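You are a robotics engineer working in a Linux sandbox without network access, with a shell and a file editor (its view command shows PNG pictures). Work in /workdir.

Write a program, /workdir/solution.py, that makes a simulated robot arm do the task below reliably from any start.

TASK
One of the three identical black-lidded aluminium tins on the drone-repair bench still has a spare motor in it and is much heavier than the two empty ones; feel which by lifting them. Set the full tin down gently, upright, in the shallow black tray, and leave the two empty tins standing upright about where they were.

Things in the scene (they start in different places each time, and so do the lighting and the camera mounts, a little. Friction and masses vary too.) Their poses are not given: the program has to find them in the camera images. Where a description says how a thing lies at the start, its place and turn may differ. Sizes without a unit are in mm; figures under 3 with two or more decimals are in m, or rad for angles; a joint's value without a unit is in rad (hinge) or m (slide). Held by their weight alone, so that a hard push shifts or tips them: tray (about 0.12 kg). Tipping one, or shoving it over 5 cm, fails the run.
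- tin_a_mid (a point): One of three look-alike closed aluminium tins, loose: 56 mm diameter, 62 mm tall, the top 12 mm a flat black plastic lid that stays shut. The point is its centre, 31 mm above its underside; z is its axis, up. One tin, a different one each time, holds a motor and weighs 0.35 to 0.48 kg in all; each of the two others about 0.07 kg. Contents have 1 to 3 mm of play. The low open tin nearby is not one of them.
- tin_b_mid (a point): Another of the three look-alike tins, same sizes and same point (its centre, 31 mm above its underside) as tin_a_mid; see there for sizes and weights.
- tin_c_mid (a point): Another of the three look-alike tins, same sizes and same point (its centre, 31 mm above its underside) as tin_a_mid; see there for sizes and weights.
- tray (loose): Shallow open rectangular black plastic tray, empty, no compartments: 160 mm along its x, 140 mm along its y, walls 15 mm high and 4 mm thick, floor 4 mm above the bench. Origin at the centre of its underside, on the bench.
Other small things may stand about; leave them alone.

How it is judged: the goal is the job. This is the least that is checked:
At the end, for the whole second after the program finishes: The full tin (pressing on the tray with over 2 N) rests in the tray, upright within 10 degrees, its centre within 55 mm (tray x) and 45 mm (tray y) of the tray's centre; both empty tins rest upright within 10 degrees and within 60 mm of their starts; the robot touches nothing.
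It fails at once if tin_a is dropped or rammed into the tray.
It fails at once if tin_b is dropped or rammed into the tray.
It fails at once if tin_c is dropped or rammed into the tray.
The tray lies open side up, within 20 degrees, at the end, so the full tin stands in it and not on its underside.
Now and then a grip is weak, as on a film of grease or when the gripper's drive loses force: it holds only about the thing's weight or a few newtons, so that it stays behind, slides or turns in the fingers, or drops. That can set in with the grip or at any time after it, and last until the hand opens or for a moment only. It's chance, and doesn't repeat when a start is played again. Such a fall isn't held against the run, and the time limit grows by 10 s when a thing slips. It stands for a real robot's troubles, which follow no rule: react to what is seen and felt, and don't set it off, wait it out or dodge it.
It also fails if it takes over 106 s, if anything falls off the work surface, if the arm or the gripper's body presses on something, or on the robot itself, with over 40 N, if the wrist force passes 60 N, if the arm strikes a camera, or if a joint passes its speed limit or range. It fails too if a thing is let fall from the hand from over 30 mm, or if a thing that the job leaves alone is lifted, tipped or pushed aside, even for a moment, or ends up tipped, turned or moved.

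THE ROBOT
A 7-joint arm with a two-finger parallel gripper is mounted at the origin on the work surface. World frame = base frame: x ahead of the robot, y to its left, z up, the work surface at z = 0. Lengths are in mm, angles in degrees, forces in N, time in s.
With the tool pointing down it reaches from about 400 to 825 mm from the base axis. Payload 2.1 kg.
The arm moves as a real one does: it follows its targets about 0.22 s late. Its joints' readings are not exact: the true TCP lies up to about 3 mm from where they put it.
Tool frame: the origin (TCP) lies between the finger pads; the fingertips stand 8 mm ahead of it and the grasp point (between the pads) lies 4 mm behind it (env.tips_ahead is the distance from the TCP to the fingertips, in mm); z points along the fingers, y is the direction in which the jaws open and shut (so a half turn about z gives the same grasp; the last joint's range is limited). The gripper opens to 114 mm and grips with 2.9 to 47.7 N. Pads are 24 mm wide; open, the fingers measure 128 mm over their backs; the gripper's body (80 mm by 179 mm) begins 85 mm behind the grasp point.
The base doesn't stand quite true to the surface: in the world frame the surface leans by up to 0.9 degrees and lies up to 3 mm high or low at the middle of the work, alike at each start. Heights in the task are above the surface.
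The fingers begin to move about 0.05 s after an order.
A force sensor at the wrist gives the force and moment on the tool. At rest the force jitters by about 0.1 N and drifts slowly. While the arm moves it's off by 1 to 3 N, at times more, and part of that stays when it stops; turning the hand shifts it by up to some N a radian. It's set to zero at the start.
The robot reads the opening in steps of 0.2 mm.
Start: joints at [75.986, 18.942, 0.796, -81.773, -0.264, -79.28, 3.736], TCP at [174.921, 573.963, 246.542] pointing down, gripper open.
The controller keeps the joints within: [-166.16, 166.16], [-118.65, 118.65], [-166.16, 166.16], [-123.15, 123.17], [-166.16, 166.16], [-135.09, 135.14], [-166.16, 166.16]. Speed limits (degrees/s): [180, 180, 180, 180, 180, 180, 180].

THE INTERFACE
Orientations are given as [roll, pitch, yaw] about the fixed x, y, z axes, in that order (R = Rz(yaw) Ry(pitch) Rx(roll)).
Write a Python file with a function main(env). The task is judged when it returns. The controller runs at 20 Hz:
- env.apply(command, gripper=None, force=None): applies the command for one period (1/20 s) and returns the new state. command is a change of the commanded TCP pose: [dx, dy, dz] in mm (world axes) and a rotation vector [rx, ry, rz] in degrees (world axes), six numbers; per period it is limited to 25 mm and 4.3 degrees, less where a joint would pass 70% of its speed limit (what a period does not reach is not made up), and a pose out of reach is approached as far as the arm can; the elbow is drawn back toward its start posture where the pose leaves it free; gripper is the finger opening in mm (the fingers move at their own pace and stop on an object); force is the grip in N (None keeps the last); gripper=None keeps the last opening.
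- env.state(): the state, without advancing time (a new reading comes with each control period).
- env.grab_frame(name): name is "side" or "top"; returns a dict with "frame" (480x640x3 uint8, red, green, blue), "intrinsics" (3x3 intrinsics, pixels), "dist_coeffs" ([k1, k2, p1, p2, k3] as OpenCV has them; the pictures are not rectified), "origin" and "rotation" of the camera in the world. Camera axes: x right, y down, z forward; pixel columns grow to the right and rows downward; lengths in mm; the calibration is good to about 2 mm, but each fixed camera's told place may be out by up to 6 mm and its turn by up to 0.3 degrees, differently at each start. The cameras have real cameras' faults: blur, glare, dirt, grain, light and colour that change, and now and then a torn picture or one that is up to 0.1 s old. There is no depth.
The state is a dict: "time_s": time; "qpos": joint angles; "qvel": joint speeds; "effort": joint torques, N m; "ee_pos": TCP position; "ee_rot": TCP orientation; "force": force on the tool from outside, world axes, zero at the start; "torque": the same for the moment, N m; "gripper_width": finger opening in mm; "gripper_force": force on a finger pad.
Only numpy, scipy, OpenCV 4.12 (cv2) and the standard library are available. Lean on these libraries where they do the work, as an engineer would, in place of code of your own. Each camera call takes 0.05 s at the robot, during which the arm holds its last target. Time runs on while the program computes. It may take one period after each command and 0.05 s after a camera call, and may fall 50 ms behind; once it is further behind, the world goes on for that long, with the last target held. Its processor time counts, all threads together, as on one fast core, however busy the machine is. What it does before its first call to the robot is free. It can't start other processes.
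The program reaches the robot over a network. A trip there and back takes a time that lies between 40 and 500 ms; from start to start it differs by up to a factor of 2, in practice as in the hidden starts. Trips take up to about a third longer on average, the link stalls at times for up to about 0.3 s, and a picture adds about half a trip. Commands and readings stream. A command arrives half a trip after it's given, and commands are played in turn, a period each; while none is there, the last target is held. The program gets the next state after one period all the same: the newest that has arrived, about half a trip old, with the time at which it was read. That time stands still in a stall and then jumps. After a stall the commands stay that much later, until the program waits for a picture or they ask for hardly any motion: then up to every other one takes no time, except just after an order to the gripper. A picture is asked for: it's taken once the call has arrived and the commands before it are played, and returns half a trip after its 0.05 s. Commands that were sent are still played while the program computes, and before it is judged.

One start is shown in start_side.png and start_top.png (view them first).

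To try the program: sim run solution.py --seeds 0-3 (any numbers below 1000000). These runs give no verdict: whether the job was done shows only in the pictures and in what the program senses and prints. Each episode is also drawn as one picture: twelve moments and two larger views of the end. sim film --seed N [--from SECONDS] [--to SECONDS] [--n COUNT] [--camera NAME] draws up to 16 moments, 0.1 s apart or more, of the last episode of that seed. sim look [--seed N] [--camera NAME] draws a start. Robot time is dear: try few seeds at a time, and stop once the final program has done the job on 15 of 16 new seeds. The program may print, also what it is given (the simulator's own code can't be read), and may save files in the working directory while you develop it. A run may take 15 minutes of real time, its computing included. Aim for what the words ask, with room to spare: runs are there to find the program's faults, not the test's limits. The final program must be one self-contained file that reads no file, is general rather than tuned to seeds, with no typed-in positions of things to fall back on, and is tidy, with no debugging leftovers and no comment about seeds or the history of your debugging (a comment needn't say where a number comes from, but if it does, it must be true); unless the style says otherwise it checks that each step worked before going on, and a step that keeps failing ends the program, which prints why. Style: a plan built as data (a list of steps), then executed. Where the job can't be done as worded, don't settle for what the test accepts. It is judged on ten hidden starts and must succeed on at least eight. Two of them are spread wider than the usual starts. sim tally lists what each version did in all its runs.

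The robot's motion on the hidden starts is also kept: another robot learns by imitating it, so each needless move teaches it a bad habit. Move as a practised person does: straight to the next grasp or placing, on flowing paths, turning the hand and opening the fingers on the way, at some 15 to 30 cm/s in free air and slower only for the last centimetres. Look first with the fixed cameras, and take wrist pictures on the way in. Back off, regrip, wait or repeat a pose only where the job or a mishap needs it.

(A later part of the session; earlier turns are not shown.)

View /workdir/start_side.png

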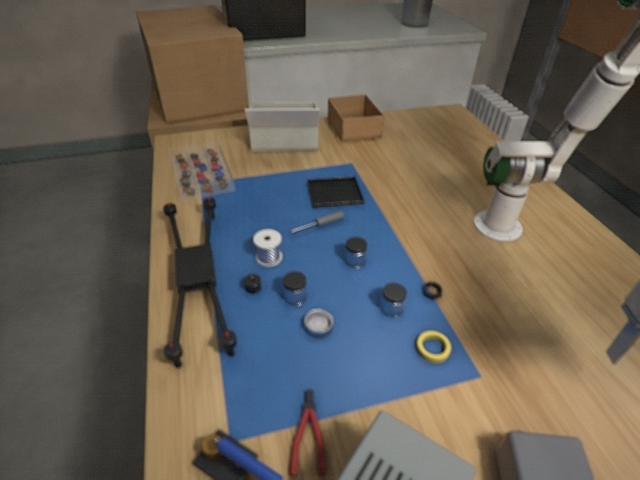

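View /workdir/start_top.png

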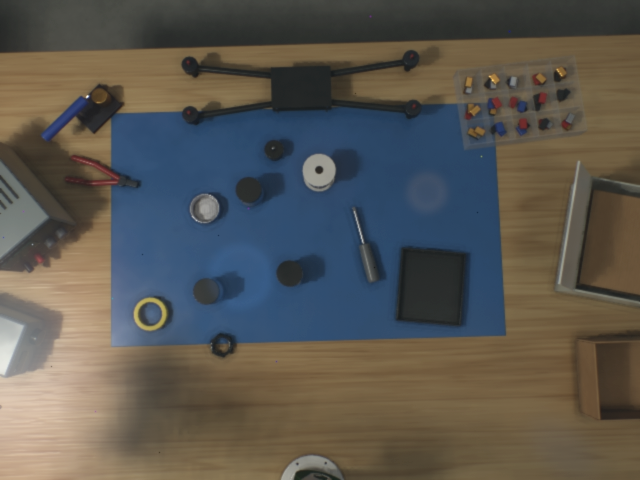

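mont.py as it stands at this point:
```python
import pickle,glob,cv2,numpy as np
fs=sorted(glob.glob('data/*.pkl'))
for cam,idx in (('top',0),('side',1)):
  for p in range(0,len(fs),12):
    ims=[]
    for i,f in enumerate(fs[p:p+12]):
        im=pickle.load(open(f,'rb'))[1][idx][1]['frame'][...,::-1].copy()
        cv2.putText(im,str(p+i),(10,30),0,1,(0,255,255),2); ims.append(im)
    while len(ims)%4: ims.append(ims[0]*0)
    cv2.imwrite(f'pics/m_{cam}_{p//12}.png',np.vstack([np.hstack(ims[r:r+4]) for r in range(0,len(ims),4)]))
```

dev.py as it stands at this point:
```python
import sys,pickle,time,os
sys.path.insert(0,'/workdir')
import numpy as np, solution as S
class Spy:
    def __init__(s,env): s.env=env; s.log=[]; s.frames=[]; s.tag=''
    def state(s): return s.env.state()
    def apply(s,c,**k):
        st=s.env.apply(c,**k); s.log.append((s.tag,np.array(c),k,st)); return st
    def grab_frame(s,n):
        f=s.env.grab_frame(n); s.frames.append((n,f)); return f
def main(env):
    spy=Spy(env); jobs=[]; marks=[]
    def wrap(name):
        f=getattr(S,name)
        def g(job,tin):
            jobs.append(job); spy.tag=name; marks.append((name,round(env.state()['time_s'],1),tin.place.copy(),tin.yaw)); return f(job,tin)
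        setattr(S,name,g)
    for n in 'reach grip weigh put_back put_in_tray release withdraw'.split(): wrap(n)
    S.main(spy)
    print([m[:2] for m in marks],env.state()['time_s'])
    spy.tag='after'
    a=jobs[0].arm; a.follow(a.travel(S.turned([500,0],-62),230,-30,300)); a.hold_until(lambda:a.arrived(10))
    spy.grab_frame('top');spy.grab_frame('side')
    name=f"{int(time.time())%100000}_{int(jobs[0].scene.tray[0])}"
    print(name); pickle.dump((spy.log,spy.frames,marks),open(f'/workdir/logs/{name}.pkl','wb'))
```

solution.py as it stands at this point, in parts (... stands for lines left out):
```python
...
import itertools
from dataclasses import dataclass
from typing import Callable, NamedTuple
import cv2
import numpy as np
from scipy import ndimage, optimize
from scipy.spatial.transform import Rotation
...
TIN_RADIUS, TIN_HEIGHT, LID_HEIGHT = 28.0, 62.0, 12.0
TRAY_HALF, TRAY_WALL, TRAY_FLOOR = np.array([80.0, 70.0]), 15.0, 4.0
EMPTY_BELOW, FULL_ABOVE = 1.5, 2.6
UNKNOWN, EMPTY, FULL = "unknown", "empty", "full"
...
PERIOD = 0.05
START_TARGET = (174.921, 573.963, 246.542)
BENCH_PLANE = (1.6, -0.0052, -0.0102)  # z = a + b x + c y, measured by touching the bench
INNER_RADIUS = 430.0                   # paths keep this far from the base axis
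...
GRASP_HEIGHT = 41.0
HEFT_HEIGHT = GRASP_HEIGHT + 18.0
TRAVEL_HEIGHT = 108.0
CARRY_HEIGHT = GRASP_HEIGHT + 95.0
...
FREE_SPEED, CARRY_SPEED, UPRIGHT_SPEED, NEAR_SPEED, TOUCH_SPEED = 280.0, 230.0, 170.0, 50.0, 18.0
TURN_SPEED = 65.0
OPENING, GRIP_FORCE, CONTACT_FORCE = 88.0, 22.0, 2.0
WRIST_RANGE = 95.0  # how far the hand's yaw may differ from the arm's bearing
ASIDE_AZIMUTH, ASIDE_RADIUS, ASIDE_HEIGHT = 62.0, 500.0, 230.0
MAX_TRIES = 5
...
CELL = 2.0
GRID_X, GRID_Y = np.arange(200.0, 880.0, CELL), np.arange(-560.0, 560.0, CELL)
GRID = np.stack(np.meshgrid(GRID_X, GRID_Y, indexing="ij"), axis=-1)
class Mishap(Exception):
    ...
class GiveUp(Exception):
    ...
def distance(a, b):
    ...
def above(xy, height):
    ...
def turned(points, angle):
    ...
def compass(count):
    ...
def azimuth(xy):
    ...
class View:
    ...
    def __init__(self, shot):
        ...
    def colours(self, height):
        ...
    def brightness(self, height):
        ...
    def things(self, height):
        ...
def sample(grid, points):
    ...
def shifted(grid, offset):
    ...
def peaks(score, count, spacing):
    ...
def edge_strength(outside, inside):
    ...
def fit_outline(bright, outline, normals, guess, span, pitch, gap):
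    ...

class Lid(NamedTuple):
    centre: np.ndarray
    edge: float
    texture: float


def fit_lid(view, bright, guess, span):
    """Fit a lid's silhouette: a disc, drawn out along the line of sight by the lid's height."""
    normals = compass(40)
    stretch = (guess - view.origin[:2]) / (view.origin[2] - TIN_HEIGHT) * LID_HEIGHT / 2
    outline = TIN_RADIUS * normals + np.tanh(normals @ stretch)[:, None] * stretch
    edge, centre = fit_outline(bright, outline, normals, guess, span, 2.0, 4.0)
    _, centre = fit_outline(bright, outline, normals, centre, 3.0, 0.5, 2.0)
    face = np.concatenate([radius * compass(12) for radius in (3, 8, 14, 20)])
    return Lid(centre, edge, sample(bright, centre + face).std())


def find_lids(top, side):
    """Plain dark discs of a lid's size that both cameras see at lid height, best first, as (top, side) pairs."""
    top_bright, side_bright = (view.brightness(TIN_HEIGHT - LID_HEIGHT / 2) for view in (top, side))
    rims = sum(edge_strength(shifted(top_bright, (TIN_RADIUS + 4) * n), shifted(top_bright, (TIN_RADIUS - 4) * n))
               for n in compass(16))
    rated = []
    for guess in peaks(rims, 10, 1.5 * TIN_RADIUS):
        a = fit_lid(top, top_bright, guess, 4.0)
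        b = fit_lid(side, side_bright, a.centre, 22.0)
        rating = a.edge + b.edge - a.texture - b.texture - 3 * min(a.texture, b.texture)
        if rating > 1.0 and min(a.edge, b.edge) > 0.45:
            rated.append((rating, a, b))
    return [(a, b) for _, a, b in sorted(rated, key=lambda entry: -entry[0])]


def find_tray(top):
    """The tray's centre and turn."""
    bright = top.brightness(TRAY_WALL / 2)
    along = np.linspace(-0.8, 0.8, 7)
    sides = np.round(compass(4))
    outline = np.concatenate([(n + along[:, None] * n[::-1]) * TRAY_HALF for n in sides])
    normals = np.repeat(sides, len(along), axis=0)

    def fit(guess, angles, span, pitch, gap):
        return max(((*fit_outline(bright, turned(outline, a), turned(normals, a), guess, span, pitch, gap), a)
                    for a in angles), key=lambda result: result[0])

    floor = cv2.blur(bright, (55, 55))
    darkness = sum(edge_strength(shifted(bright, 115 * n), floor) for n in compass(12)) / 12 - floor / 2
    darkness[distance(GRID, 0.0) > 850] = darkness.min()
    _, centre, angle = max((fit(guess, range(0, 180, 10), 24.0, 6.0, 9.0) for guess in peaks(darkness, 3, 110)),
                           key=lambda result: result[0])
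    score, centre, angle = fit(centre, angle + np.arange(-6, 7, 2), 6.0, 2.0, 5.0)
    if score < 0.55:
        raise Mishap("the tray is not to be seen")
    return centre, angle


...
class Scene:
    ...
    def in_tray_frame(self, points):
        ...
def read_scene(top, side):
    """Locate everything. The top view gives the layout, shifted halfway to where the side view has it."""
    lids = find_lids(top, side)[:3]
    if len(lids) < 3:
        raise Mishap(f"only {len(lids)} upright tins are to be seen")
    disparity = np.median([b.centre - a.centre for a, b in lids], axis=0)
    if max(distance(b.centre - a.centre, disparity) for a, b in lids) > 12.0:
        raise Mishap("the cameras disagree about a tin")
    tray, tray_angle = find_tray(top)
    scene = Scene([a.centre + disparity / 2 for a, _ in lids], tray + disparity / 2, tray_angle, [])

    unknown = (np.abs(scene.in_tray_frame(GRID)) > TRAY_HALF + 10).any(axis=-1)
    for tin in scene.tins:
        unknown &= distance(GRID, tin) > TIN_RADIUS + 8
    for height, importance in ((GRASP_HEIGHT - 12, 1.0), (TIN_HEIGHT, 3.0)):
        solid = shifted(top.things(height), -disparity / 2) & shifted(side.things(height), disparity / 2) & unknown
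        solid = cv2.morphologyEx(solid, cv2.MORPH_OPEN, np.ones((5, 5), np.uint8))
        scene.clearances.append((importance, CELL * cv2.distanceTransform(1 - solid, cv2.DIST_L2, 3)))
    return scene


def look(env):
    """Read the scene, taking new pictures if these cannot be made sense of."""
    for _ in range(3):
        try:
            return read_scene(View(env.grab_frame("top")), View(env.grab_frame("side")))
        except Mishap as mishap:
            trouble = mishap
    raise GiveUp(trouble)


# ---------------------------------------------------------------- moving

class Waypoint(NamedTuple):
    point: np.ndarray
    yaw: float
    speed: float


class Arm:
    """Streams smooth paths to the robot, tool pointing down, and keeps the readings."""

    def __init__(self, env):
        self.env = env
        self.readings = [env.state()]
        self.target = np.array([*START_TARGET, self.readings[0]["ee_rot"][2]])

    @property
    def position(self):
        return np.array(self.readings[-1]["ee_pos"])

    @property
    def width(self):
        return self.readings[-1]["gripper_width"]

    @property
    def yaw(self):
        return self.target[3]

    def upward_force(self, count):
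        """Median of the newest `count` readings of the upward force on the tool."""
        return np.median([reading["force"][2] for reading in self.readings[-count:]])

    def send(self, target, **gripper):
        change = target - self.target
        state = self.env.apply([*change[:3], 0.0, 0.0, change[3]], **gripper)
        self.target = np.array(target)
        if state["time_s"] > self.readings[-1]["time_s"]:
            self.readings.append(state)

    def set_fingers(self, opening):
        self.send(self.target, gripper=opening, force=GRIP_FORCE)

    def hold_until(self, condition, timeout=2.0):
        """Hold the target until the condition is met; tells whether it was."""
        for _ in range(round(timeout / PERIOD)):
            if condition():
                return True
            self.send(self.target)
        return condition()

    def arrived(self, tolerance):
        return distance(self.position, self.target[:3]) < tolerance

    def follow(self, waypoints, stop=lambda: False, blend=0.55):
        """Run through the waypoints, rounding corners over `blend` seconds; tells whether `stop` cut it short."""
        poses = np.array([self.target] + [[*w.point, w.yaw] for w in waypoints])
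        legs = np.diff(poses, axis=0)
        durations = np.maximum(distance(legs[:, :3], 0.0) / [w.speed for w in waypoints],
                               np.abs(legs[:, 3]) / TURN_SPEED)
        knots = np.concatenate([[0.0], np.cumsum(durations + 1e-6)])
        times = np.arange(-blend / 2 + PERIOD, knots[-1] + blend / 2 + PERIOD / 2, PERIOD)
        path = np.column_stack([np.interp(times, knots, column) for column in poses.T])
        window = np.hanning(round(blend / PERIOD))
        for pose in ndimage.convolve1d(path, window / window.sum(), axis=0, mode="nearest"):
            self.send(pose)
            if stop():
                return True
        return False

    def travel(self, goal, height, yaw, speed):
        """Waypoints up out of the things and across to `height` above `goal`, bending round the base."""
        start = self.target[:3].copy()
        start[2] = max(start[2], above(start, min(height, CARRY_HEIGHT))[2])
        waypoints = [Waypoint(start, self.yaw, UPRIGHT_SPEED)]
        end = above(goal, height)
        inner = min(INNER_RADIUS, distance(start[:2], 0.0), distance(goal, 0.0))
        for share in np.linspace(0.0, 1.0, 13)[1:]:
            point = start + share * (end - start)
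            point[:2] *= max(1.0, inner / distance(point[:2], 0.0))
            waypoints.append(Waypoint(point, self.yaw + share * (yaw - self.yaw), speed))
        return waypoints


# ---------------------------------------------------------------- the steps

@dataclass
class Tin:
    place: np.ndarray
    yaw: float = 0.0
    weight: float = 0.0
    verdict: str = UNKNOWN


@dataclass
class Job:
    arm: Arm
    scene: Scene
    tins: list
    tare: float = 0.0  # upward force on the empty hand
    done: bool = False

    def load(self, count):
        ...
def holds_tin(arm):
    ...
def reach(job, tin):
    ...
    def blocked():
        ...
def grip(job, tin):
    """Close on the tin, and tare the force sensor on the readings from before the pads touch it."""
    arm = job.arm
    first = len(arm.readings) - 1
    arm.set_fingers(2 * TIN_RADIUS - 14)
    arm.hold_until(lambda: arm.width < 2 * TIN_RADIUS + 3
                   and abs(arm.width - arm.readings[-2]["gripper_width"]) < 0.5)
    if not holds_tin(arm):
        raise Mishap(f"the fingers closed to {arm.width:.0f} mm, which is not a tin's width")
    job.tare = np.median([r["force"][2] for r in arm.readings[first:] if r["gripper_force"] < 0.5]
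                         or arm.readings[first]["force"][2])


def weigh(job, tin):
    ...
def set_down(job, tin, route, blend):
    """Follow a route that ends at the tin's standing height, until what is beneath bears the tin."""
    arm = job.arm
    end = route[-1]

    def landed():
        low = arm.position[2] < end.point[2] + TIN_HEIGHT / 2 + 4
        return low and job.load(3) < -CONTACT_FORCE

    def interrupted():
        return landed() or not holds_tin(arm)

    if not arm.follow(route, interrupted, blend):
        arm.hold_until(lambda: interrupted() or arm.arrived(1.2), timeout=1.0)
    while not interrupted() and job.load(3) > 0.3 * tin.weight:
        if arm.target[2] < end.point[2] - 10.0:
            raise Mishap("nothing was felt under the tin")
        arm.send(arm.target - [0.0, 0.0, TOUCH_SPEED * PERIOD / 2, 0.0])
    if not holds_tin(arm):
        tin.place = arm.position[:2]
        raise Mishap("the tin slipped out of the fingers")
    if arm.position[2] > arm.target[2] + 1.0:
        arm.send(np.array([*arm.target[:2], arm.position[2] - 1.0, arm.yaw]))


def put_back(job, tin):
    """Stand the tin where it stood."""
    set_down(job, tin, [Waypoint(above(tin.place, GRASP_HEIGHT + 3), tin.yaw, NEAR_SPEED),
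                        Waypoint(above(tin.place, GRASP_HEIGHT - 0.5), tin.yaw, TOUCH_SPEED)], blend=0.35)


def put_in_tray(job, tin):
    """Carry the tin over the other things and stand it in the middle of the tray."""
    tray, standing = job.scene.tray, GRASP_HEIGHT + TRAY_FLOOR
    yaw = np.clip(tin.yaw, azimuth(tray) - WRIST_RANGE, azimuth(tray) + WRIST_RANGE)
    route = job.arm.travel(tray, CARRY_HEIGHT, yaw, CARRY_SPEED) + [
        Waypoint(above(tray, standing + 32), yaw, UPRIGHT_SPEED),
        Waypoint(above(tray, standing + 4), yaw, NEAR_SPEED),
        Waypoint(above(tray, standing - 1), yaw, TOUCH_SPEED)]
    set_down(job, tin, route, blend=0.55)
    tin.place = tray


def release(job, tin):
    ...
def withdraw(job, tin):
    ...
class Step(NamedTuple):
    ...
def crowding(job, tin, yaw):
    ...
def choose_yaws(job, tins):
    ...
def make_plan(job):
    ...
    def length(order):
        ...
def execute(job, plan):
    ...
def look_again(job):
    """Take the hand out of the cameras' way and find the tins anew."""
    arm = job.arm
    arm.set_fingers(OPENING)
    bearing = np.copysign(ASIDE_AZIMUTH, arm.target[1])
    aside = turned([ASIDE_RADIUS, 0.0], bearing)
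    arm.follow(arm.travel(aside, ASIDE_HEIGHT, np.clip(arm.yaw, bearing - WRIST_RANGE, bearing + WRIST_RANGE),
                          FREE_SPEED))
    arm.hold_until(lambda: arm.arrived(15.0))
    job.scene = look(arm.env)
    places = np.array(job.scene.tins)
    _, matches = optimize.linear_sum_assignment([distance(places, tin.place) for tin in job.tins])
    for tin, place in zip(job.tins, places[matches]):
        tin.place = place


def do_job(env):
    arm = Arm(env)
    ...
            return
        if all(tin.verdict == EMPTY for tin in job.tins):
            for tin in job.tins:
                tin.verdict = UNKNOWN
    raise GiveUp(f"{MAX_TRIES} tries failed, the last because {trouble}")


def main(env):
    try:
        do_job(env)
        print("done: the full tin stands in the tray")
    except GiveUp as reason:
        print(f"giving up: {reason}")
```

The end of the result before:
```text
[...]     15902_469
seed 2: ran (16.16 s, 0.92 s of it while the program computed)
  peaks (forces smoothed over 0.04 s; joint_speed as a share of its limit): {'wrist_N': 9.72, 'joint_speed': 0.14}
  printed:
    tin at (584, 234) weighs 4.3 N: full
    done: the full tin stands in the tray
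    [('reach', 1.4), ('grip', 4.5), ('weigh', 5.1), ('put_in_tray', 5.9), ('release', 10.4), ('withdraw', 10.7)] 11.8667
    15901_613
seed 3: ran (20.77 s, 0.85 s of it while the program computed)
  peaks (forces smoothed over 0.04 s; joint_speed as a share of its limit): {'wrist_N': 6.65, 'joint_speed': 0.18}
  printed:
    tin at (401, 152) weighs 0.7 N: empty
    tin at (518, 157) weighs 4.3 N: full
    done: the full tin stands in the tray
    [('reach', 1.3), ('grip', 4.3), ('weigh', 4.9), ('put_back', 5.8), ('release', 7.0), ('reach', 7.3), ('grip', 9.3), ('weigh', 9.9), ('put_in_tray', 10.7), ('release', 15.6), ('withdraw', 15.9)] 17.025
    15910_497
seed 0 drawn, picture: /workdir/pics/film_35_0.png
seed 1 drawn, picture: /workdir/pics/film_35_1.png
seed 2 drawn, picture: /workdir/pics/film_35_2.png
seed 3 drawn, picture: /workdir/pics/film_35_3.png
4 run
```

```bash
cd /workdir; cat > after.py <<'E'
import pickle,glob,sys
from solution import *
np.set_printoptions(precision=1,suppress=True,linewidth=200)
rows=[]
for f in sorted(glob.glob('logs/*.pkl'))[-int(sys.argv[1]):]:
    log,fr,marks=pickle.load(open(f,'rb'))
    t0,s0,t1,s1=[View(x[1]) for x in fr[:2]+fr[-2:]]
    A,B=find_lids(t0,s0),find_lids(t1,s1); tray,ang=find_tray(t0)
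    print(f,'tray moved',find_tray(t1)[0]-tray,[(b[0].centre,round(b[0].edge,2),round(b[1].edge,2)) for b in B])
    for m in marks:
        if m[0]=='put_back':
            a=min(A,key=lambda l:distance(l[0].centre,m[2]));b=min(B,key=lambda l:distance(l[0].centre,m[2]))
            print('  ',m[2],round(m[3]),'moved',b[0].centre-a[0].centre,'tool frame',turned(b[0].centre-a[0].centre,-m[3]))
    c=np.round((tray-GRID[0,0])/CELL).astype(int)
    cr=lambda v:cv2.resize(np.clip((np.exp(v.colours(60))-8)*1.5,0,255).astype('u1')[c[0]-70:c[0]+70,max(0,c[1]-70):max(0,c[1]-70)+140][::-1,::-1,::-1],None,fx=2,fy=2)
    rows.append(np.vstack([cr(t1),cr(s1)]))
cv2.imwrite('pics/r.png',np.hstack(rows))
E
python after.py 4; python - <<'E'
import pickle,glob,numpy as np
np.set_printoptions(precision=1,suppress=True,linewidth=200)
log,fr,marks=pickle.load(open(sorted(glob.glob('/workdir/logs/*'))[0],'rb'))
for i,(t,c,k,s) in enumerate(log):
    if i%2==0 and t!='after' and i>40: print(t,round(s['time_s'],2),c[[0,1,2,5]]*20,s['ee_pos'],s['force'],round(s['gripper_width']),round(s['gripper_force']))
E
```

View /workdir/pics/r.png

View /workdir/pics/film_35_3.png

```text
logs/15899_434.pkl tray moved [0. 0.] [(array([382.5, 220. ]), np.float32(0.97), np.float32(0.92)), (array([523. ,  75.5]), np.float32(0.88), np.float32(0.9))]
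   [379.2 218. ] 25 moved [0.  0.5] tool frame [0.2 0.5]
logs/15901_613.pkl tray moved [0. 0.] [(array([562.5, 137. ]), np.float32(0.99), np.float32(0.88)), (array([474. , -19.5]), np.float32(0.98), np.float32(0.87))]
logs/15902_469.pkl tray moved [2. 0.] [(array([357.5, 297. ]), np.float32(0.95), np.float32(0.87)), (array([533.5,   5. ]), np.float32(0.95), np.float32(0.63))]
   [360.  286.8] 19 moved [-1.5  4.5] tool frame [0.  4.7]
logs/15910_497.pkl tray moved [0. 0.] [(array([527.,  -2.]), np.float32(0.97), np.float32(0.91)), (array([402.5, 150. ]), np.float32(0.96), np.float32(0.9))]
   [400.8 152.2] 16 moved [ 1. -3.] tool frame [ 0.1 -3.2]
reach 2.58 [   0.     0.  -153.1    0. ] [371.8 232.7 106.5] [ 1.4 -1.3  0.2] 88 0
reach 2.68 [   0.     0.  -110.6    0. ] [375.8 224.8  92.2] [ 1.  -0.7 -0.5] 88 0
reach 2.78 [  0.    0.  -53.5   0. ] [377.9 220.7  77.1] [ 2.1 -0.7 -1.2] 88 0
reach 2.88 [  0.    0.  -13.7   0. ] [379.2 218.   63.2] [ 1.4 -1.6 -0.1] 88 0
reach 2.98 [ 0.   0.  -0.7  0. ] [379.6 217.3  52.2] [ 1.3 -1.2 -0.1] 88 0
reach 3.08 [0. 0. 0. 0.] [379.5 217.4  45.1] [ 1.7 -0.4 -0.2] 88 0
grip 3.18 [0. 0. 0. 0.] [379.4 217.6  41.5] [ 1.2 -1.1 -0.5] 88 0
grip 3.28 [0. 0. 0. 0.] [379.4 217.9  39.8] [ 1.1 -0.9  0. ] 88 0
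grip 3.38 [0. 0. 0. 0.] [379.3 218.   39.1] [ 1.1 -0.9 -0.2] 79 0
grip 3.48 [0. 0. 0. 0.] [379.3 218.1  38.8] [ 1.  -0.8  0.1] 66 0
grip 3.58 [0. 0. 0. 0.] [379.3 218.   38.6] [ 1.1 -1.   0.7] 55 22
weigh 3.68 [0. 0. 0. 0.] [379.3 218.   38.6] [ 0.9 -0.8  1.1] 55 22
weigh 3.78 [ 0.   0.  20.8  0. ] [379.3 218.   38.6] [ 0.8 -1.2  1.3] 55 22
weigh 3.88 [ 0.   0.  79.2  0. ] [379.3 218.   38.6] [ 0.8 -1.1  1.6] 55 22
weigh 3.98 [ 0.   0.  69.2  0. ] [379.3 218.   38.6] [ 1.1 -0.9  1.2] 55 22
weigh 4.08 [ 0.   0.  10.8  0. ] [379.2 217.8  39.6] [ 1.9 -0.8 -1.2] 55 22
weigh 4.18 [0. 0. 0. 0.] [375.9 216.1  44.8] [ 1.  -1.5 -1. ] 55 22
weigh 4.28 [0. 0. 0. 0.] [377.6 217.   50.4] [ 1.3 -0.8 -0.8] 55 22
weigh 4.38 [0. 0. 0. 0.] [379.7 218.2  53.7] [ 0.7 -0.7 -0.9] 55 22
put_back 4.48 [0. 0. 0. 0.] [379.6 218.1  55.1] [ 1.1 -0.7 -0.9] 55 22
put_back 4.58 [  0.    0.  -10.4   0. ] [379.4 218.1  55.8] [ 1.3 -0.8 -0.8] 55 22
put_back 4.68 [  0.    0.  -39.6   0. ] [379.3 218.1  56.1] [ 0.9 -1.  -0.5] 55 22
put_back 4.78 [  0.   0. -50.   0.] [379.3 218.1  56.1] [ 1.  -0.8 -1. ] 55 22
put_back 4.88 [  0.    0.  -43.3   0. ] [379.5 218.3  56. ] [ 1.1 -1.  -0.5] 55 22
put_back 4.98 [  0.    0.  -24.7   0. ] [379.9 219.   53.9] [ 1.4 -0.8 -0.5] 55 22
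put_back 5.08 [  0.    0.  -13.8   0. ] [381.1 219.3  49.4] [ 1.3 -0.9 -1.1] 55 22
put_back 5.18 [ 0.   0.  -3.3  0. ] [380.8 218.9  44.9] [ 1.  -1.4 -1. ] 55 22
put_back 5.28 [0. 0. 0. 0.] [379.9 218.4  41.6] [ 1.4 -1.  -1. ] 55 22
put_back 5.38 [0. 0. 0. 0.] [379.5 218.1  39.6] [ 1.3 -0.5 -0.7] 55 22
put_back 5.48 [ 0.  0. -9.  0.] [379.5 218.1  38.7] [ 1.2 -0.9 -0.8] 55 22
put_back 5.58 [ 0.  0. -9.  0.] [379.5 218.1  38.6] [ 1.1 -0.7  1.9] 55 22
release 5.68 [0. 0. 0. 0.] [379.4 218.1  38.6] [ 1.2 -0.6  4.6] 55 22
release 5.78 [0. 0. 0. 0.] [379.4 218.1  38.5] [ 0.8 -1.   6.9] 55 11
release 5.88 [0. 0. 0. 0.] [379.3 218.1  37.4] [ 1.3 -1.   0.1] 65 0
reach 5.98 [-0. -0. -0. -0.] [379.2 218.   37.3] [ 1.2 -0.8 -0. ] 77 0
reach 6.08 [0.  0.  9.1 0. ] [379.3 218.   37.3] [ 1.4 -0.7 -0.2] 87 0
reach 6.18 [ 0.   0.  52.6  0. ] [379.2 218.   37.3] [ 1.3 -0.8 -0.1] 88 0
reach 6.28 [  0.    0.  117.4   0. ] [378.9 217.8  37.3] [ 1.  -0.8 -0.3] 88 0
reach 6.38 [  0.    0.  160.9   0. ] [378.2 217.1  37.8] [ 1.3 -0.8 -0.4] 88 0
reach 6.48 [ 15.   -3.9 160.6  -0.2] [377.  216.6  42.8] [ 0.6 -1.  -0.5] 88 0
reach 6.58 [ 85.  -22.2 116.4  -1. ] [377.2 216.7  54. ] [ 0.7 -1.2 -0.4] 88 0
reach 6.68 [188.2 -49.2  51.4  -2.1] [378.6 217.3  68.3] [ 2.1 -0.9  0.2] 88 0
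reach 6.78 [256.8 -67.2   8.2  -2.9] [380.1 217.6  82.3] [-0.1 -1.6  0.3] 88 0
reach 6.88 [270.9 -70.9  -0.7  -3.1] [389.3 216.7  93.5] [ 1.2 -0.4  0.9] 88 0
reach 6.98 [270.9 -70.9  -0.7  -3.1] [406.5 212.7 101.2] [ 0.8 -0.6  0.5] 88 0
reach 7.08 [253.1 -66.2 -11.8  -2.9] [429.  206.1 104.9] [ 1.3 -0.8  0.4] 88 0
reach 7.18 [178.6 -46.7 -58.4  -2. ] [454.  199.4 106.4] [ 0.7 -0.2  0.6] 88 0
reach 7.28 [  75.4  -19.7 -122.9   -0.9] [479.9 192.7 106.7] [ 1.4 -0.9 -0.2] 88 0
reach 7.38 [  11.3   -3.  -160.6   -0.1] [506.2 186.1 104.8] [ 2.7 -0.1  0.2] 88 0
reach 7.48 [   0.     0.  -150.6    0. ] [523.3 180.   98.9] [ 1.6 -0.5  0.3] 88 0
reach 7.58 [   0.     0.  -106.1    0. ] [533.  177.3  87.8] [ 2.3 -1.  -0.2] 88 0
reach 7.68 [  0.    0.  -49.2   0. ] [537.9 177.1  74.6] [ 0.5 -0.9  0.4] 88 0
reach 7.78 [  0.    0.  -11.4   0. ] [540.8 177.5  61.2] [ 1.5 -0.2 -0.5] 88 0
reach 7.88 [ 0.   0.  -0.4  0. ] [540.4 177.2  50.1] [ 1.3 -0.6  0.2] 88 0
reach 7.98 [0. 0. 0. 0.] [540.1 176.8  43.5] [ 0.8 -1.1 -0.3] 88 0
grip 8.08 [0. 0. 0. 0.] [540.1 176.5  40.5] [ 1.5 -0.6 -0.1] 88 0
grip 8.18 [0. 0. 0. 0.] [540.1 176.3  39. ] [ 1.3 -0.7  0. ] 84 0
grip 8.28 [0. 0. 0. 0.] [539.8 176.   37.7] [ 1.2 -0.8 -0. ] 72 0
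grip 8.38 [0. 0. 0. 0.] [539.5 175.8  36.6] [ 1.  -0.9  0.3] 59 0
grip 8.48 [0. 0. 0. 0.] [539.4 175.9  36.4] [ 1.1 -0.7  0.2] 55 22
weigh 8.58 [0.  0.  4.2 0. ] [539.4 175.9  36.5] [ 1.5 -0.6 -1.6] 55 22
weigh 8.68 [ 0.  0. 50.  0.] [539.  175.8  36.5] [ 1.3 -0.9 -2.9] 55 22
weigh 8.78 [ 0.   0.  88.3  0. ] [538.6 175.8  36.6] [ 1.4 -0.8 -4.4] 55 22
weigh 8.88 [ 0.   0.  36.7  0. ] [538.5 175.8  38.2] [ 1.1 -0.8 -4.8] 55 22
weigh 8.98 [0.  0.  0.8 0. ] [537.2 175.1  42.3] [ 0.9 -1.3 -4.1] 55 22
weigh 9.08 [0. 0. 0. 0.] [535.2 174.3  48.1] [-0.5 -1.6 -3.4] 55 22
weigh 9.18 [0. 0. 0. 0.] [538.  175.2  52.4] [ 1.2 -1.1 -3.8] 55 22
weigh 9.28 [0. 0. 0. 0.] [540.4 176.1  54.6] [ 1.8 -0.8 -3.8] 55 22
put_in_tray 9.38 [0.  0.  1.6 0. ] [539.2 175.8  55.3] [ 1.4 -0.8 -4.4] 55 22
put_in_tray 9.48 [ 0.   0.  26.1  0. ] [538.3 175.6  55.8] [ 1.2 -1.  -4.3] 55 22
put_in_tray 9.58 [ 0.  0. 85.  0.] [539.  175.8  56.2] [ 1.3 -1.  -4.3] 55 22
put_in_tray 9.68 [  0.    0.  143.9   0. ] [540.3 176.2  57. ] [ 1.4 -1.2 -4.4] 55 22
put_in_tray 9.78 [  0.    0.  168.4   0. ] [540.6 176.3  60. ] [ 1.6 -0.9 -4.9] 55 22
put_in_tray 9.88 [ -2.4 -11.1 161.7   0. ] [538.5 175.6  67.9] [ 0.8 -1.3 -5. ] 55 22
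put_in_tray 9.98 [-14.5 -67.2 119.9   0. ] [538.3 175.5  80.5] [ 0.4 -0.3 -5.3] 55 22
put_in_tray 10.08 [ -33.  -152.8   56.2    0. ] [540.3 176.   95.8] [ 1.5 -0.1 -4.3] 55 22
put_in_tray 10.18 [ -45.8 -211.8   12.2    0. ] [540.9 174.8 110.7] [ 1.5  0.  -3.9] 55 22
put_in_tray 10.28 [ -48.6 -224.8    2.5    0. ] [538.1 169.3 121.8] [ 0.6 -0.2 -4.7] 55 22
put_in_tray 10.38 [ -48.6 -224.8    2.5    0. ] [537.2 156.3 130.2] [ 1.  -0.  -3.9] 55 22
put_in_tray 10.48 [ -48.6 -224.8    2.5    0. ] [533.  136.3 133.2] [ 1.7 -0.8 -3.9] 55 22
put_in_tray 10.58 [ -48.6 -224.8    2.5    0. ] [526.8 113.4 134.4] [ 1.1 -1.1 -3.6] 55 22
put_in_tray 10.68 [ -48.6 -224.8    2.5    0. ] [521.5  90.2 135.1] [ 1.8 -1.  -3.1] 55 22
put_in_tray 10.78 [ -48.6 -224.8    2.5    0. ] [517.5  66.9 135.7] [ 0.3 -2.1 -4.1] 55 22
put_in_tray 10.88 [ -48.6 -224.8    2.5    0. ] [513.2  44.9 136.1] [ 1.3 -1.  -3.8] 55 22
put_in_tray 10.98 [ -48.6 -224.8    2.5    0. ] [508.5  22.5 136.4] [ 1.5 -1.2 -4.3] 55 22
put_in_tray 11.08 [ -48.6 -224.8    2.5    0. ] [503.5  -0.  136.6] [ 1.2 -1.5 -5.1] 55 22
put_in_tray 11.18 [ -48.6 -224.8    2.5    0. ] [498.6 -22.5 136.9] [ 0.6 -0.4 -5.1] 55 22
put_in_tray 11.28 [ -48.6 -224.8    2.5    0. ] [493.7 -44.9 137.2] [ 0.7 -0.9 -4.2] 55 22
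put_in_tray 11.38 [ -48.6 -224.8    2.5    0. ] [488.7 -67.4 137.4] [ 1.  -1.2 -4.4] 55 22
put_in_tray 11.48 [ -48.6 -224.8    2.5    0. ] [483.8 -89.8 137.7] [ 1.1 -0.8 -5.3] 55 22
put_in_tray 11.58 [ -48.6 -224.8    2.5    0. ] [ 479.  -112.3  138. ] [ 0.9 -0.6 -4.5] 55 22
put_in_tray 11.68 [ -48.6 -224.8    2.5    0. ] [ 473.3 -134.6  138.2] [ 1.3 -1.8 -3.1] 55 22
put_in_tray 11.78 [ -48.6 -224.8    2.5    0. ] [ 465.9 -156.4  138.2] [ 1.6 -1.7 -4.1] 55 22
put_in_tray 11.88 [ -48.6 -224.8    2.5    0. ] [ 460.2 -178.4  138.4] [ 0.8 -1.7 -4.9] 55 22
put_in_tray 11.98 [ -48.4 -223.7    1.7    0. ] [ 456.2 -201.   138.8] [ 1.6 -1.1 -4.1] 55 22
put_in_tray 12.08 [ -42.8 -197.8  -18.2    0. ] [ 452.4 -223.8  139.1] [ 1.7 -0.7 -4.5] 55 22
put_in_tray 12.18 [ -26.8 -123.9  -74.9    0. ] [ 447.8 -246.2  139.4] [ 1.6 -0.8 -3.9] 55 22
put_in_tray 12.28 [  -9.1  -42.  -137.7    0. ] [ 442.9 -268.1  139.1] [ 1.3 -0.8 -4.4] 55 22
put_in_tray 12.38 [  -0.7   -3.2 -162.7    0. ] [ 437.7 -287.5  136.6] [ 0.6 -0.9 -4.1] 55 22
put_in_tray 12.48 [   0.     0.  -137.1    0. ] [ 434.1 -301.2  129.5] [ 0.4 -1.1 -3.6] 55 22
put_in_tray 12.58 [  0.    0.  -91.4   0. ] [ 435.1 -307.5  118.8] [ 1.2 -0.7 -3.7] 55 22
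put_in_tray 12.68 [  0.    0.  -58.1   0. ] [ 436.7 -309.8  104.3] [ 1.1 -1.6 -4.3] 55 22
put_in_tray 12.78 [  0.   0. -50.   0.] [ 435.3 -309.    90.5] [ 0.6 -0.6 -4.5] 55 22
put_in_tray 12.88 [  0.    0.  -49.9   0. ] [ 434.9 -308.8   80.2] [ 0.8 -0.7 -4.4] 55 22
put_in_tray 12.98 [  0.    0.  -46.7   0. ] [ 435.3 -309.1   72.9] [ 1.2 -1.2 -4.1] 55 22
put_in_tray 13.08 [  0.    0.  -36.5   0. ] [ 435.9 -309.6   66.9] [ 2.1 -0.9 -4. ] 55 22
put_in_tray 13.18 [  0.    0.  -24.4   0. ] [ 435.4 -309.5   61.6] [ 1.1 -0.6 -4.1] 55 22
put_in_tray 13.28 [  0.    0.  -15.7   0. ] [ 435.2 -309.5   56.9] [ 1.  -1.2 -4.7] 55 22
put_in_tray 13.38 [ 0.   0.  -8.8  0. ] [ 435.  -309.5   53.2] [ 1.2 -0.8 -4.6] 55 22
put_in_tray 13.48 [ 0.   0.  -2.7  0. ] [ 434.9 -309.5   50.5] [ 0.7 -0.5 -4.3] 55 22
put_in_tray 13.58 [ 0.   0.  -0.2  0. ] [ 434.8 -309.5   48.6] [ 1.2 -0.8 -4.2] 55 22
put_in_tray 13.68 [0. 0. 0. 0.] [ 434.8 -309.5   47.5] [ 1.4 -0.8 -4.3] 55 22
put_in_tray 13.78 [ 0.  0. -9.  0.] [ 434.8 -309.6   46.8] [ 1.3 -0.8 -4.1] 55 22
put_in_tray 13.88 [ 0.  0. -9.  0.] [ 434.6 -309.5   46.1] [ 1.2 -0.9 -4.4] 55 22
put_in_tray 13.98 [ 0.  0. -9.  0.] [ 434.7 -309.5   45.9] [ 1.2 -0.3  0.1] 55 22
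put_in_tray 14.08 [ 0.   0.  31.4  0. ] [ 434.7 -309.4   45.9] [1.1 0.1 4.5] 55 22
release 14.18 [0. 0. 0. 0.] [ 434.7 -309.4   45.8] [0.1 0.6 8.1] 55 22
release 14.28 [0. 0. 0. 0.] [ 435.3 -309.7   44.7] [ 1.2 -0.7 -0.7] 59 0
withdraw 14.38 [-0.  0. -0. -0.] [ 435.2 -310.5   44.1] [ 1.1 -1.2 -0.2] 71 0
withdraw 14.48 [0.  0.  9.1 0. ] [ 434.9 -309.9   44. ] [ 1.2 -0.9  0. ] 84 0
withdraw 14.58 [ 0.   0.  52.6  0. ] [ 434.8 -309.8   44.3] [ 1.3 -0.8 -0.3] 88 0
withdraw 14.68 [  0.    0.  117.4   0. ] [ 434.8 -309.7   44.8] [ 1.1 -0.8 -0.2] 88 0
withdraw 14.78 [  0.   -0.  160.9   0. ] [ 434.3 -309.3   46.5] [ 1.3 -0.8  0. ] 88 0
withdraw 14.88 [  0.    0.  169.9   0. ] [ 432.2 -308.    51.2] [ 0.9 -1.4 -1.1] 88 0
withdraw 14.98 [  0.    0.  154.6   0. ] [ 431.4 -307.4   61.8] [ 0.5 -0.6 -0.8] 88 0
withdraw 15.08 [  0.    0.  101.3   0. ] [ 433.3 -308.5   76.4] [ 0.7 -0.1 -0. ] 88 0
withdraw 15.18 [ 0.   0.  36.8  0. ] [ 435.2 -309.8   92. ] [ 1.3 -0.2  0.1] 88 0
withdraw 15.28 [0.  0.  3.2 0. ] [ 435.2 -309.8  106. ] [ 1.4 -0.6  0.1] 88 0
withdraw 15.38 [0. 0. 0. 0.] [ 435.2 -309.8  116.1] [ 1.1 -1.4  0.3] 88 0
```

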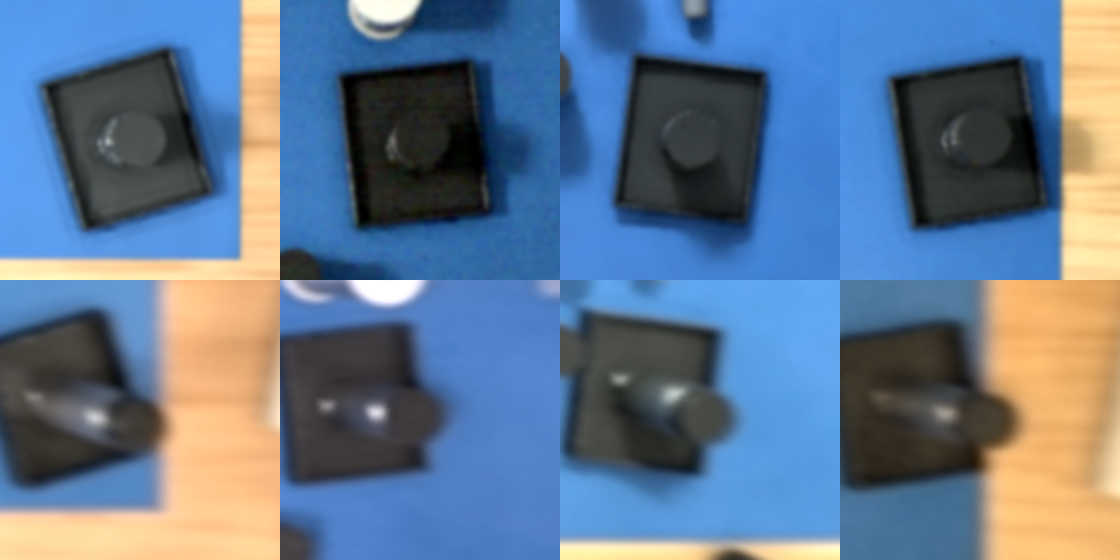

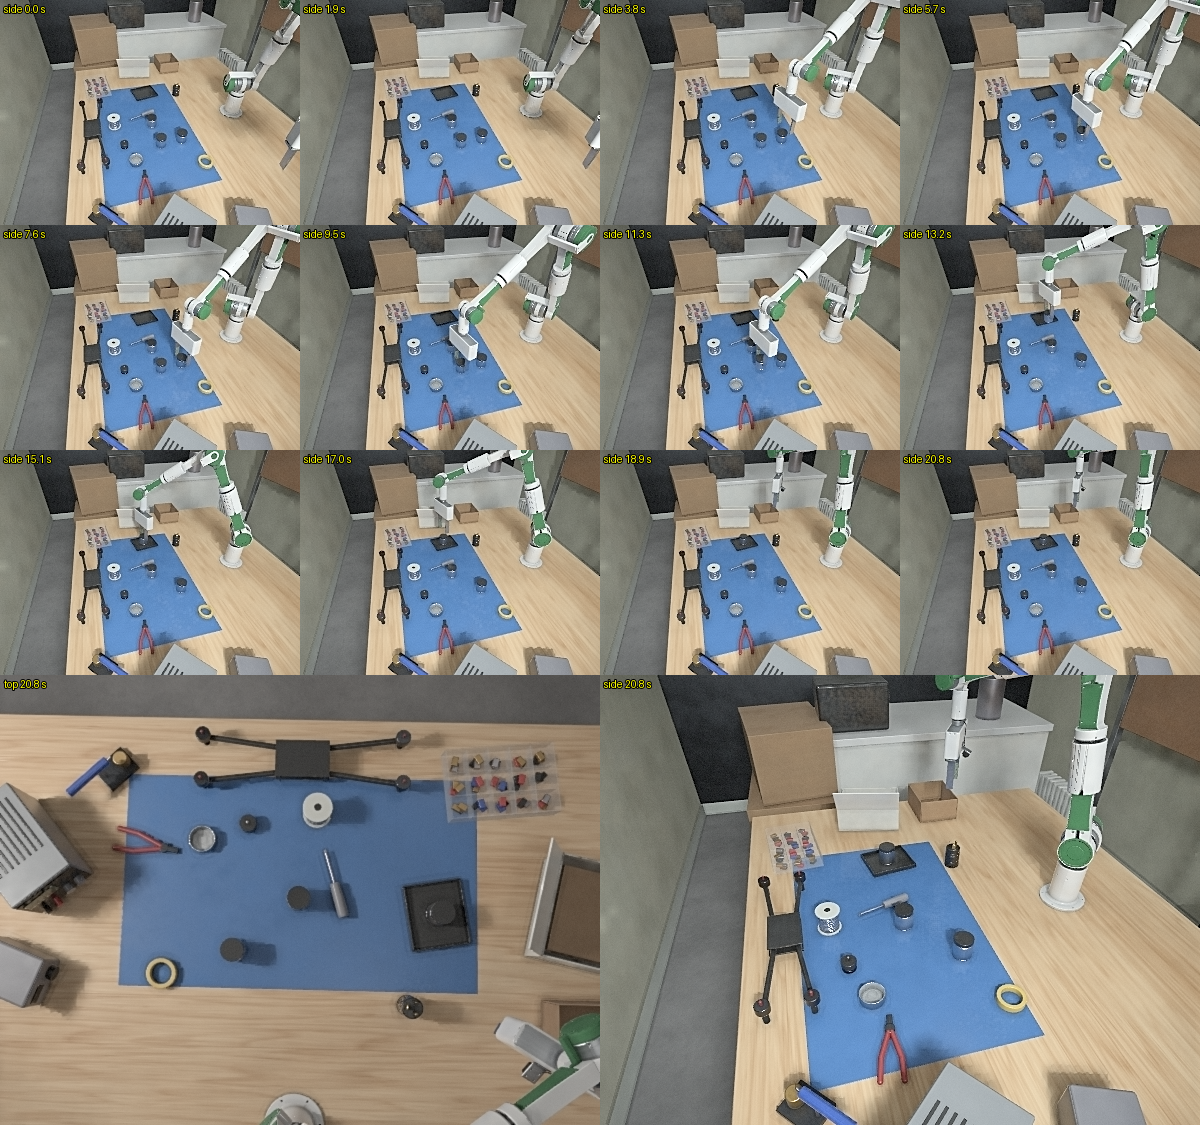

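```bash
cd /workdir; python - <<'E'
s=open('solution.py').read()
s=s.replace('''def fit_lid(view, bright, guess, span):
    """Fit a lid's silhouette: a disc, drawn out along the line of sight by the lid's height."""
    normals = compass(40)
    stretch = (guess - view.origin[:2]) / (view.origin[2] - TIN_HEIGHT) * LID_HEIGHT / 2
    outline = TIN_RADIUS * normals + np.tanh(normals @ stretch)[:, None] * stretch
    edge, centre = fit_outline(bright, outline, normals, guess, span, 2.0, 4.0)
    _, centre = fit_outline(bright, outline, normals, centre, 3.0, 0.5, 2.0)
    face = np.concatenate([radius * compass(12) for radius in (3, 8, 14, 20)])
    return Lid(centre, edge, sample(bright, centre + face).std())
''','''def lid_outline(view, place):
    """Points and normals of a lid's silhouette: a disc, drawn out along the line of sight by the lid's height."""
    normals = compass(40)
    stretch = (place - view.origin[:2]) / (view.origin[2] - TIN_HEIGHT) * LID_HEIGHT / 2
    return TIN_RADIUS * normals + np.tanh(normals @ stretch)[:, None] * stretch, normals


def lid_texture(bright, centres):
    face = np.concatenate([radius * compass(12) for radius in (3, 8, 14, 20)])
    return sample(bright, centres[..., None, :] + face).std(axis=-1)


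def fit_lid(view, bright, guess, span):
    outline, normals = lid_outline(view, guess)
    edge, centre = fit_outline(bright, outline, normals, guess, span, 2.0, 4.0)
    _, centre = fit_outline(bright, outline, normals, centre, 3.0, 0.5, 2.0)
    return Lid(centre, edge, lid_texture(bright, centre))
''')
s=s.replace('''def find_tray(top):''','''def find_lid_over_tray(top, side, disparity, places):
    """The one of `places` that shows a lid, or None. Against the black tray a lid's edge is faint and of either sign."""
    rating = 0.0
    for view, shift in ((top, -disparity / 2), (side, disparity / 2)):
        bright = view.brightness(TRAY_FLOOR + TIN_HEIGHT - LID_HEIGHT / 2)
        outline, normals = lid_outline(view, places.mean(axis=0))
        edge = (places + shift)[:, None] + outline
        contrast = np.abs(sample(bright, edge + 3 * normals) - sample(bright, edge - 3 * normals))
        rating = rating + np.tanh(contrast / 0.12).mean(axis=1) - 3 * lid_texture(bright, places + shift)
    print(rating.max().round(2),end=' ')
    return places[rating.argmax()] if rating.max() > 0.8 else None


def find_tray(top):''')
open('solution.py','w').write(s)
E
cat > t3.py <<'E'
import pickle,glob,sys
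from solution import *
def go(t,s):
    L=find_lids(t,s); d=np.median([b.centre-a.centre for a,b in L],0); tray,ang=find_tray(t); tray=tray+d/2
    P=GRID[(np.abs(turned(GRID-tray,-ang))<TRAY_HALF+30).all(-1)]
    for a,b in L: P=P[distance(P,a.centre)>50]
    r=find_lid_over_tray(t,s,d,P); print(None if r is None else r-tray,end=' | ')
for f in sorted(glob.glob('logs/*.pkl')):
    fr=pickle.load(open(f,'rb'))[1]; go(View(fr[-2][1]),View(fr[-1][1]))
print()
for f in sorted(glob.glob('data/*.pkl')):
    fr=pickle.load(open(f,'rb'))[1]; go(View(fr[0][1]),View(fr[1][1]))
E
python t3.py
```

```text
1.42 [-0.375  5.625] | 1.4 [0.5  0.75] | 1.47 [-1.     9.125] | 1.38 [ 2.75  -2.625] | 
0.75 None | 0.89 [-60.75  15.5 ] | 0.69 None | 0.72 None | 0.82 [  5.5  -27.25] | 0.78 None | 0.79 None | 0.88 [-39.    92.75] | 0.79 None | 0.73 None | 0.74 None | 0.74 None | 0.81 [-30.25  94.75] | 0.81 [ 69.25 104.5 ] | 0.58 None | 0.83 [ 32.25 -33.25] | 0.78 None | 0.72 None | 0.89 [-40.    43.75] | 0.86 [-42.75  38.5 ] | 0.89 [-62.75 -18.25] | 0.67 None | 0.83 [38.5 51. ] | 0.69 None | 0.87 [-31.    42.75] | 0.87 [ 32.   -34.25] | 0.78 None | 0.73 None |
```

```bash
cd /workdir; python - <<'E'
s=open('solution.py').read()
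def rep(a,b):
    global s
    assert s.count(a)==1,a
    s=s.replace(a,b)
rep("    print(rating.max().round(2),end=' ')\n","")
rep("rating.max() > 0.8","rating.max() > 1.1")
rep('''    lids = find_lids(top, side)[:3]
    if len(lids) < 3:
        raise Mishap(f"only {len(lids)} upright tins are to be seen")
''','''    lids = find_lids(top, side)[:3]
    if len(lids) < 2:
        raise Mishap("fewer than two upright tins are to be seen")
''')
rep('''    for tin in scene.tins:
        unknown &= distance(GRID, tin) > TIN_RADIUS + 8
''','''    for tin in scene.tins:
        unknown &= distance(GRID, tin) > TIN_RADIUS + 8
''')
rep('''
    unknown = (np.abs(''','''    if len(lids) == 2:
        places = GRID[(np.abs(scene.in_tray_frame(GRID)) < TRAY_HALF + 45).all(axis=-1)]
        places = places[np.min([distance(places, tin) for tin in scene.tins], axis=0) > 1.8 * TIN_RADIUS]
        scene.tins.append(find_lid_over_tray(top, side, disparity, places))

    unknown = (np.abs(''')
rep('''    return places[rating.argmax()] if rating.max() > 1.1 else None
''','''    if rating.max() < 1.1:
        raise Mishap("only two upright tins are to be seen")
    return places[rating.argmax()]
''')
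rep("The one of `places` that shows a lid, or None. Against the black tray a lid's edge is faint and of either sign.","The one of `places` that shows a lid. Against the black tray its edge is faint and of either sign.")
rep('''        tin.place = place
''','''        tin.place = place
        if tin.verdict == FULL and (np.abs(job.scene.in_tray_frame(place)) < TRAY_HALF - TIN_RADIUS - 24).all():
            print("the full tin fell upright into the middle of the tray")
            job.done = True
''')
rep("rating > 1.0 and","rating > 1.15 and")
rep('''    job.tare = np.median(''','''    job.hold_height = arm.position[2] - above(tin.place, 0.0)[2]
    job.tare = np.median(''')
rep('''    tare: float = 0.0  # upward force on the empty hand
''','''    tare: float = 0.0                  # upward force on the empty hand
    hold_height: float = GRASP_HEIGHT  # of the TCP above the held tin's underside
''')
rep("GRASP_HEIGHT + 3), tin.yaw","job.hold_height + 2), tin.yaw")
rep("GRASP_HEIGHT - 0.5), tin.yaw","job.hold_height - 1.5), tin.yaw")
rep("job.scene.tray, GRASP_HEIGHT + TRAY_FLOOR","job.scene.tray, job.hold_height + TRAY_FLOOR")
rep("standing + 4)","standing + 3)")
rep("standing - 1)","standing - 2)")
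rep("end.point[2] - 10.0","end.point[2] - 16.0")
rep('''def main(env):
    try:''','''def main(env):
    cv2.setNumThreads(1)
    try:''')
open('solution.py','w').write(s)

d=open('dev.py').read()
d=d.replace("        st=s.env.apply(c,**k);","""        if s.tag=='put_in_tray' and not s.fired:
            p=s.env.state()['ee_pos']; t=s.job.scene.tray
            if np.hypot(*(p[:2]-t))<s.at: s.fired=1; k=dict(gripper=62); print('inject',p.round(),t)
        elif 0<s.fired<5:
            s.fired+=1
            if s.fired==5 and not k: k=dict(gripper=42)
        st=s.env.apply(c,**k);""").replace("s.tag=''","s.tag=''; s.fired=0; s.at=None").replace("jobs.append(job);","jobs.append(job); spy.job=job; spy.at=[250,170,125,60][int(job.scene.tray[0])%4 if spy.at is None else 0] if spy.at is None else spy.at;")
open('inject.py','w').write(d)
E
sim run inject.py --seeds 4-9
```

```text
seed 4: ran (22.52 s, 2.4 s of it while the program computed)
  peaks (forces smoothed over 0.04 s; joint_speed as a share of its limit): {'wrist_N': 11.07, 'joint_speed': 0.33}
  printed:
    tin at (544, 194) weighs 0.7 N: empty
    tin at (468, 33) weighs 3.7 N: full
    inject [ 565. -149.  139.] [ 622.5  -253.25]
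    mishap: the tin slipped out of the fingers
    giving up: only two upright tins are to be seen
    [('reach', 0.7), ('grip', 3.9), ('weigh', 4.5), ('put_back', 5.3), ('release', 6.6), ('reach', 6.9), ('grip', 9.2), ('weigh', 9.8), ('put_in_tray', 10.7)] 19.2
    16199_622
seed 5: ran (16.17 s, 1.5 s of it while the program computed)
  peaks (forces smoothed over 0.04 s; joint_speed as a share of its limit): {'wrist_N': 4.82, 'joint_speed': 0.36}
  printed:
    tin at (474, 94) weighs 4.0 N: full
    inject [ 540. -193.  139.] [ 577.5  -347.75]
    mishap: the tin slipped out of the fingers
    giving up: only two upright tins are to be seen
    [('reach', 0.7), ('grip', 3.9), ('weigh', 4.5), ('put_in_tray', 5.3)] 12.8833
    16183_577
seed 6: ran (30.28 s, 1.37 s of it while the program computed)
  peaks (forces smoothed over 0.04 s; joint_speed as a share of its limit): {'wrist_N': 10.84, 'joint_speed': 0.33}
  printed:
    tin at (457, 170) weighs 0.5 N: empty
    tin at (640, 82) weighs 0.6 N: empty
    tin at (538, 37) weighs 0.5 N: unknown
    tin at (538, 37) weighs 4.0 N: full
    inject [ 552. -244.  140.] [ 558.5  -362.75]
    mishap: the tin slipped out of the fingers
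    giving up: only two upright tins are to be seen
    [('reach', 0.7), ('grip', 3.7), ('weigh', 4.3), ('put_back', 5.2), ('release', 6.4), ('reach', 6.7), ('grip', 9.0), ('weigh', 9.5), ('put_back', 10.4), ('release', 11.7), ('reach', 12.0), ('grip', 14.0), ('weigh', 14.6), ('put_back', 15.5), ('release', 16.6), ('reach', 16.9), ('grip', 17.6), ('weigh', 18.3), ('put_in_tray', 19.3)] 27.2667
    16215_558
seed 7: ran (27.92 s, 2.05 s of it while the program computed)
  peaks (forces smoothed over 0.04 s; joint_speed as a share of its limit): {'wrist_N': 27.71, 'joint_speed': 0.35}
  printed:
    tin at (425, 135) weighs 0.7 N: empty
    tin at (601, 112) weighs 0.3 N: empty
    tin at (531, -8) weighs 2.9 N: full
    inject [ 513. -186.  139.] [ 507. -235.]
    mishap: the tin slipped out of the fingers
    giving up: only two upright tins are to be seen
    [('reach', 0.9), ('grip', 4.0), ('weigh', 4.6), ('put_back', 5.5), ('release', 6.7), ('reach', 7.0), ('grip', 9.3), ('weigh', 9.9), ('put_back', 10.7), ('release', 11.9), ('reach', 12.4), ('grip', 14.6), ('weigh', 15.2), ('put_in_tray', 16.2)] 24.625
    16215_507
seed 8: ran (21.29 s, 3.33 s of it while the program computed)
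  peaks (forces smoothed over 0.04 s; joint_speed as a share of its limit): {'wrist_N': 11.69, 'joint_speed': 0.23}
  printed:
    tin at (460, 282) weighs 0.9 N: empty
    tin at (484, 56) weighs 3.9 N: full
    inject [491. -76. 138.] [ 497.  -244.5]
    mishap: the tin slipped out of the fingers
    giving up: only two upright tins are to be seen
    [('reach', 1.6), ('grip', 4.3), ('weigh', 4.8), ('put_back', 5.7), ('release', 6.9), ('reach', 7.2), ('grip', 9.6), ('weigh', 10.1), ('put_in_tray', 11.0)] 18.625
    16294_497
seed 9: ran (54.23 s, 4.23 s of it while the program computed)
  peaks (forces smoothed over 0.04 s; joint_speed as a share of its limit): {'wrist_N': 24.6, 'joint_speed': 0.36}
  printed:
    tin at (427, 226) weighs 0.5 N: unknown
    tin at (427, 226) weighs 0.8 N: empty
    tin at (578, 193) weighs 0.3 N: empty
    tin at (446, 55) weighs 4.3 N: full
    inject [ 603. -157.  139.] [ 635.5 -200.5]
    mishap: the tin slipped out of the fingers
    mishap: the fingers closed to 42 mm, which is not a tin's width
    mishap: the fingers closed to 42 mm, which is not a tin's width
    mishap: the fingers closed to 42 mm, which is not a tin's width
    giving up: 5 tries failed, the last because the fingers closed to 42 mm, which is not a tin's width
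    [('reach', 0.6), ('grip', 3.4), ('weigh', 4.0), ('put_back', 4.8), ('release', 5.7), ('reach', 6.0), ('grip', 6.6), ('weigh', 7.2), ('put_back', 8.0), ('release', 9.2), ('reach', 9.5), ('grip', 11.6), ('weigh', 12.1), ('put_back', 13.0), ('release', 14.2), ('reach', 14.4), ('grip', 16.7), ('weigh', 17.2), ('put_in_tray', 18.1), ('reach', 24.6), ('grip', 27.7), ('reach', 32.8), ('grip', 35.9), ('reach', 42.9), ('grip', 46.0)] 50.9083
    16442_669
seed 4 drawn, picture: /workdir/pics/film_41_4.png
seed 5 drawn, picture: /workdir/pics/film_41_5.png
seed 6 drawn, picture: /workdir/pics/film_41_6.png
seed 7 drawn, picture: /workdir/pics/film_41_7.png
seed 8 drawn, picture: /workdir/pics/film_41_8.png
seed 9 drawn, picture: /workdir/pics/film_41_9.png
6 run
```

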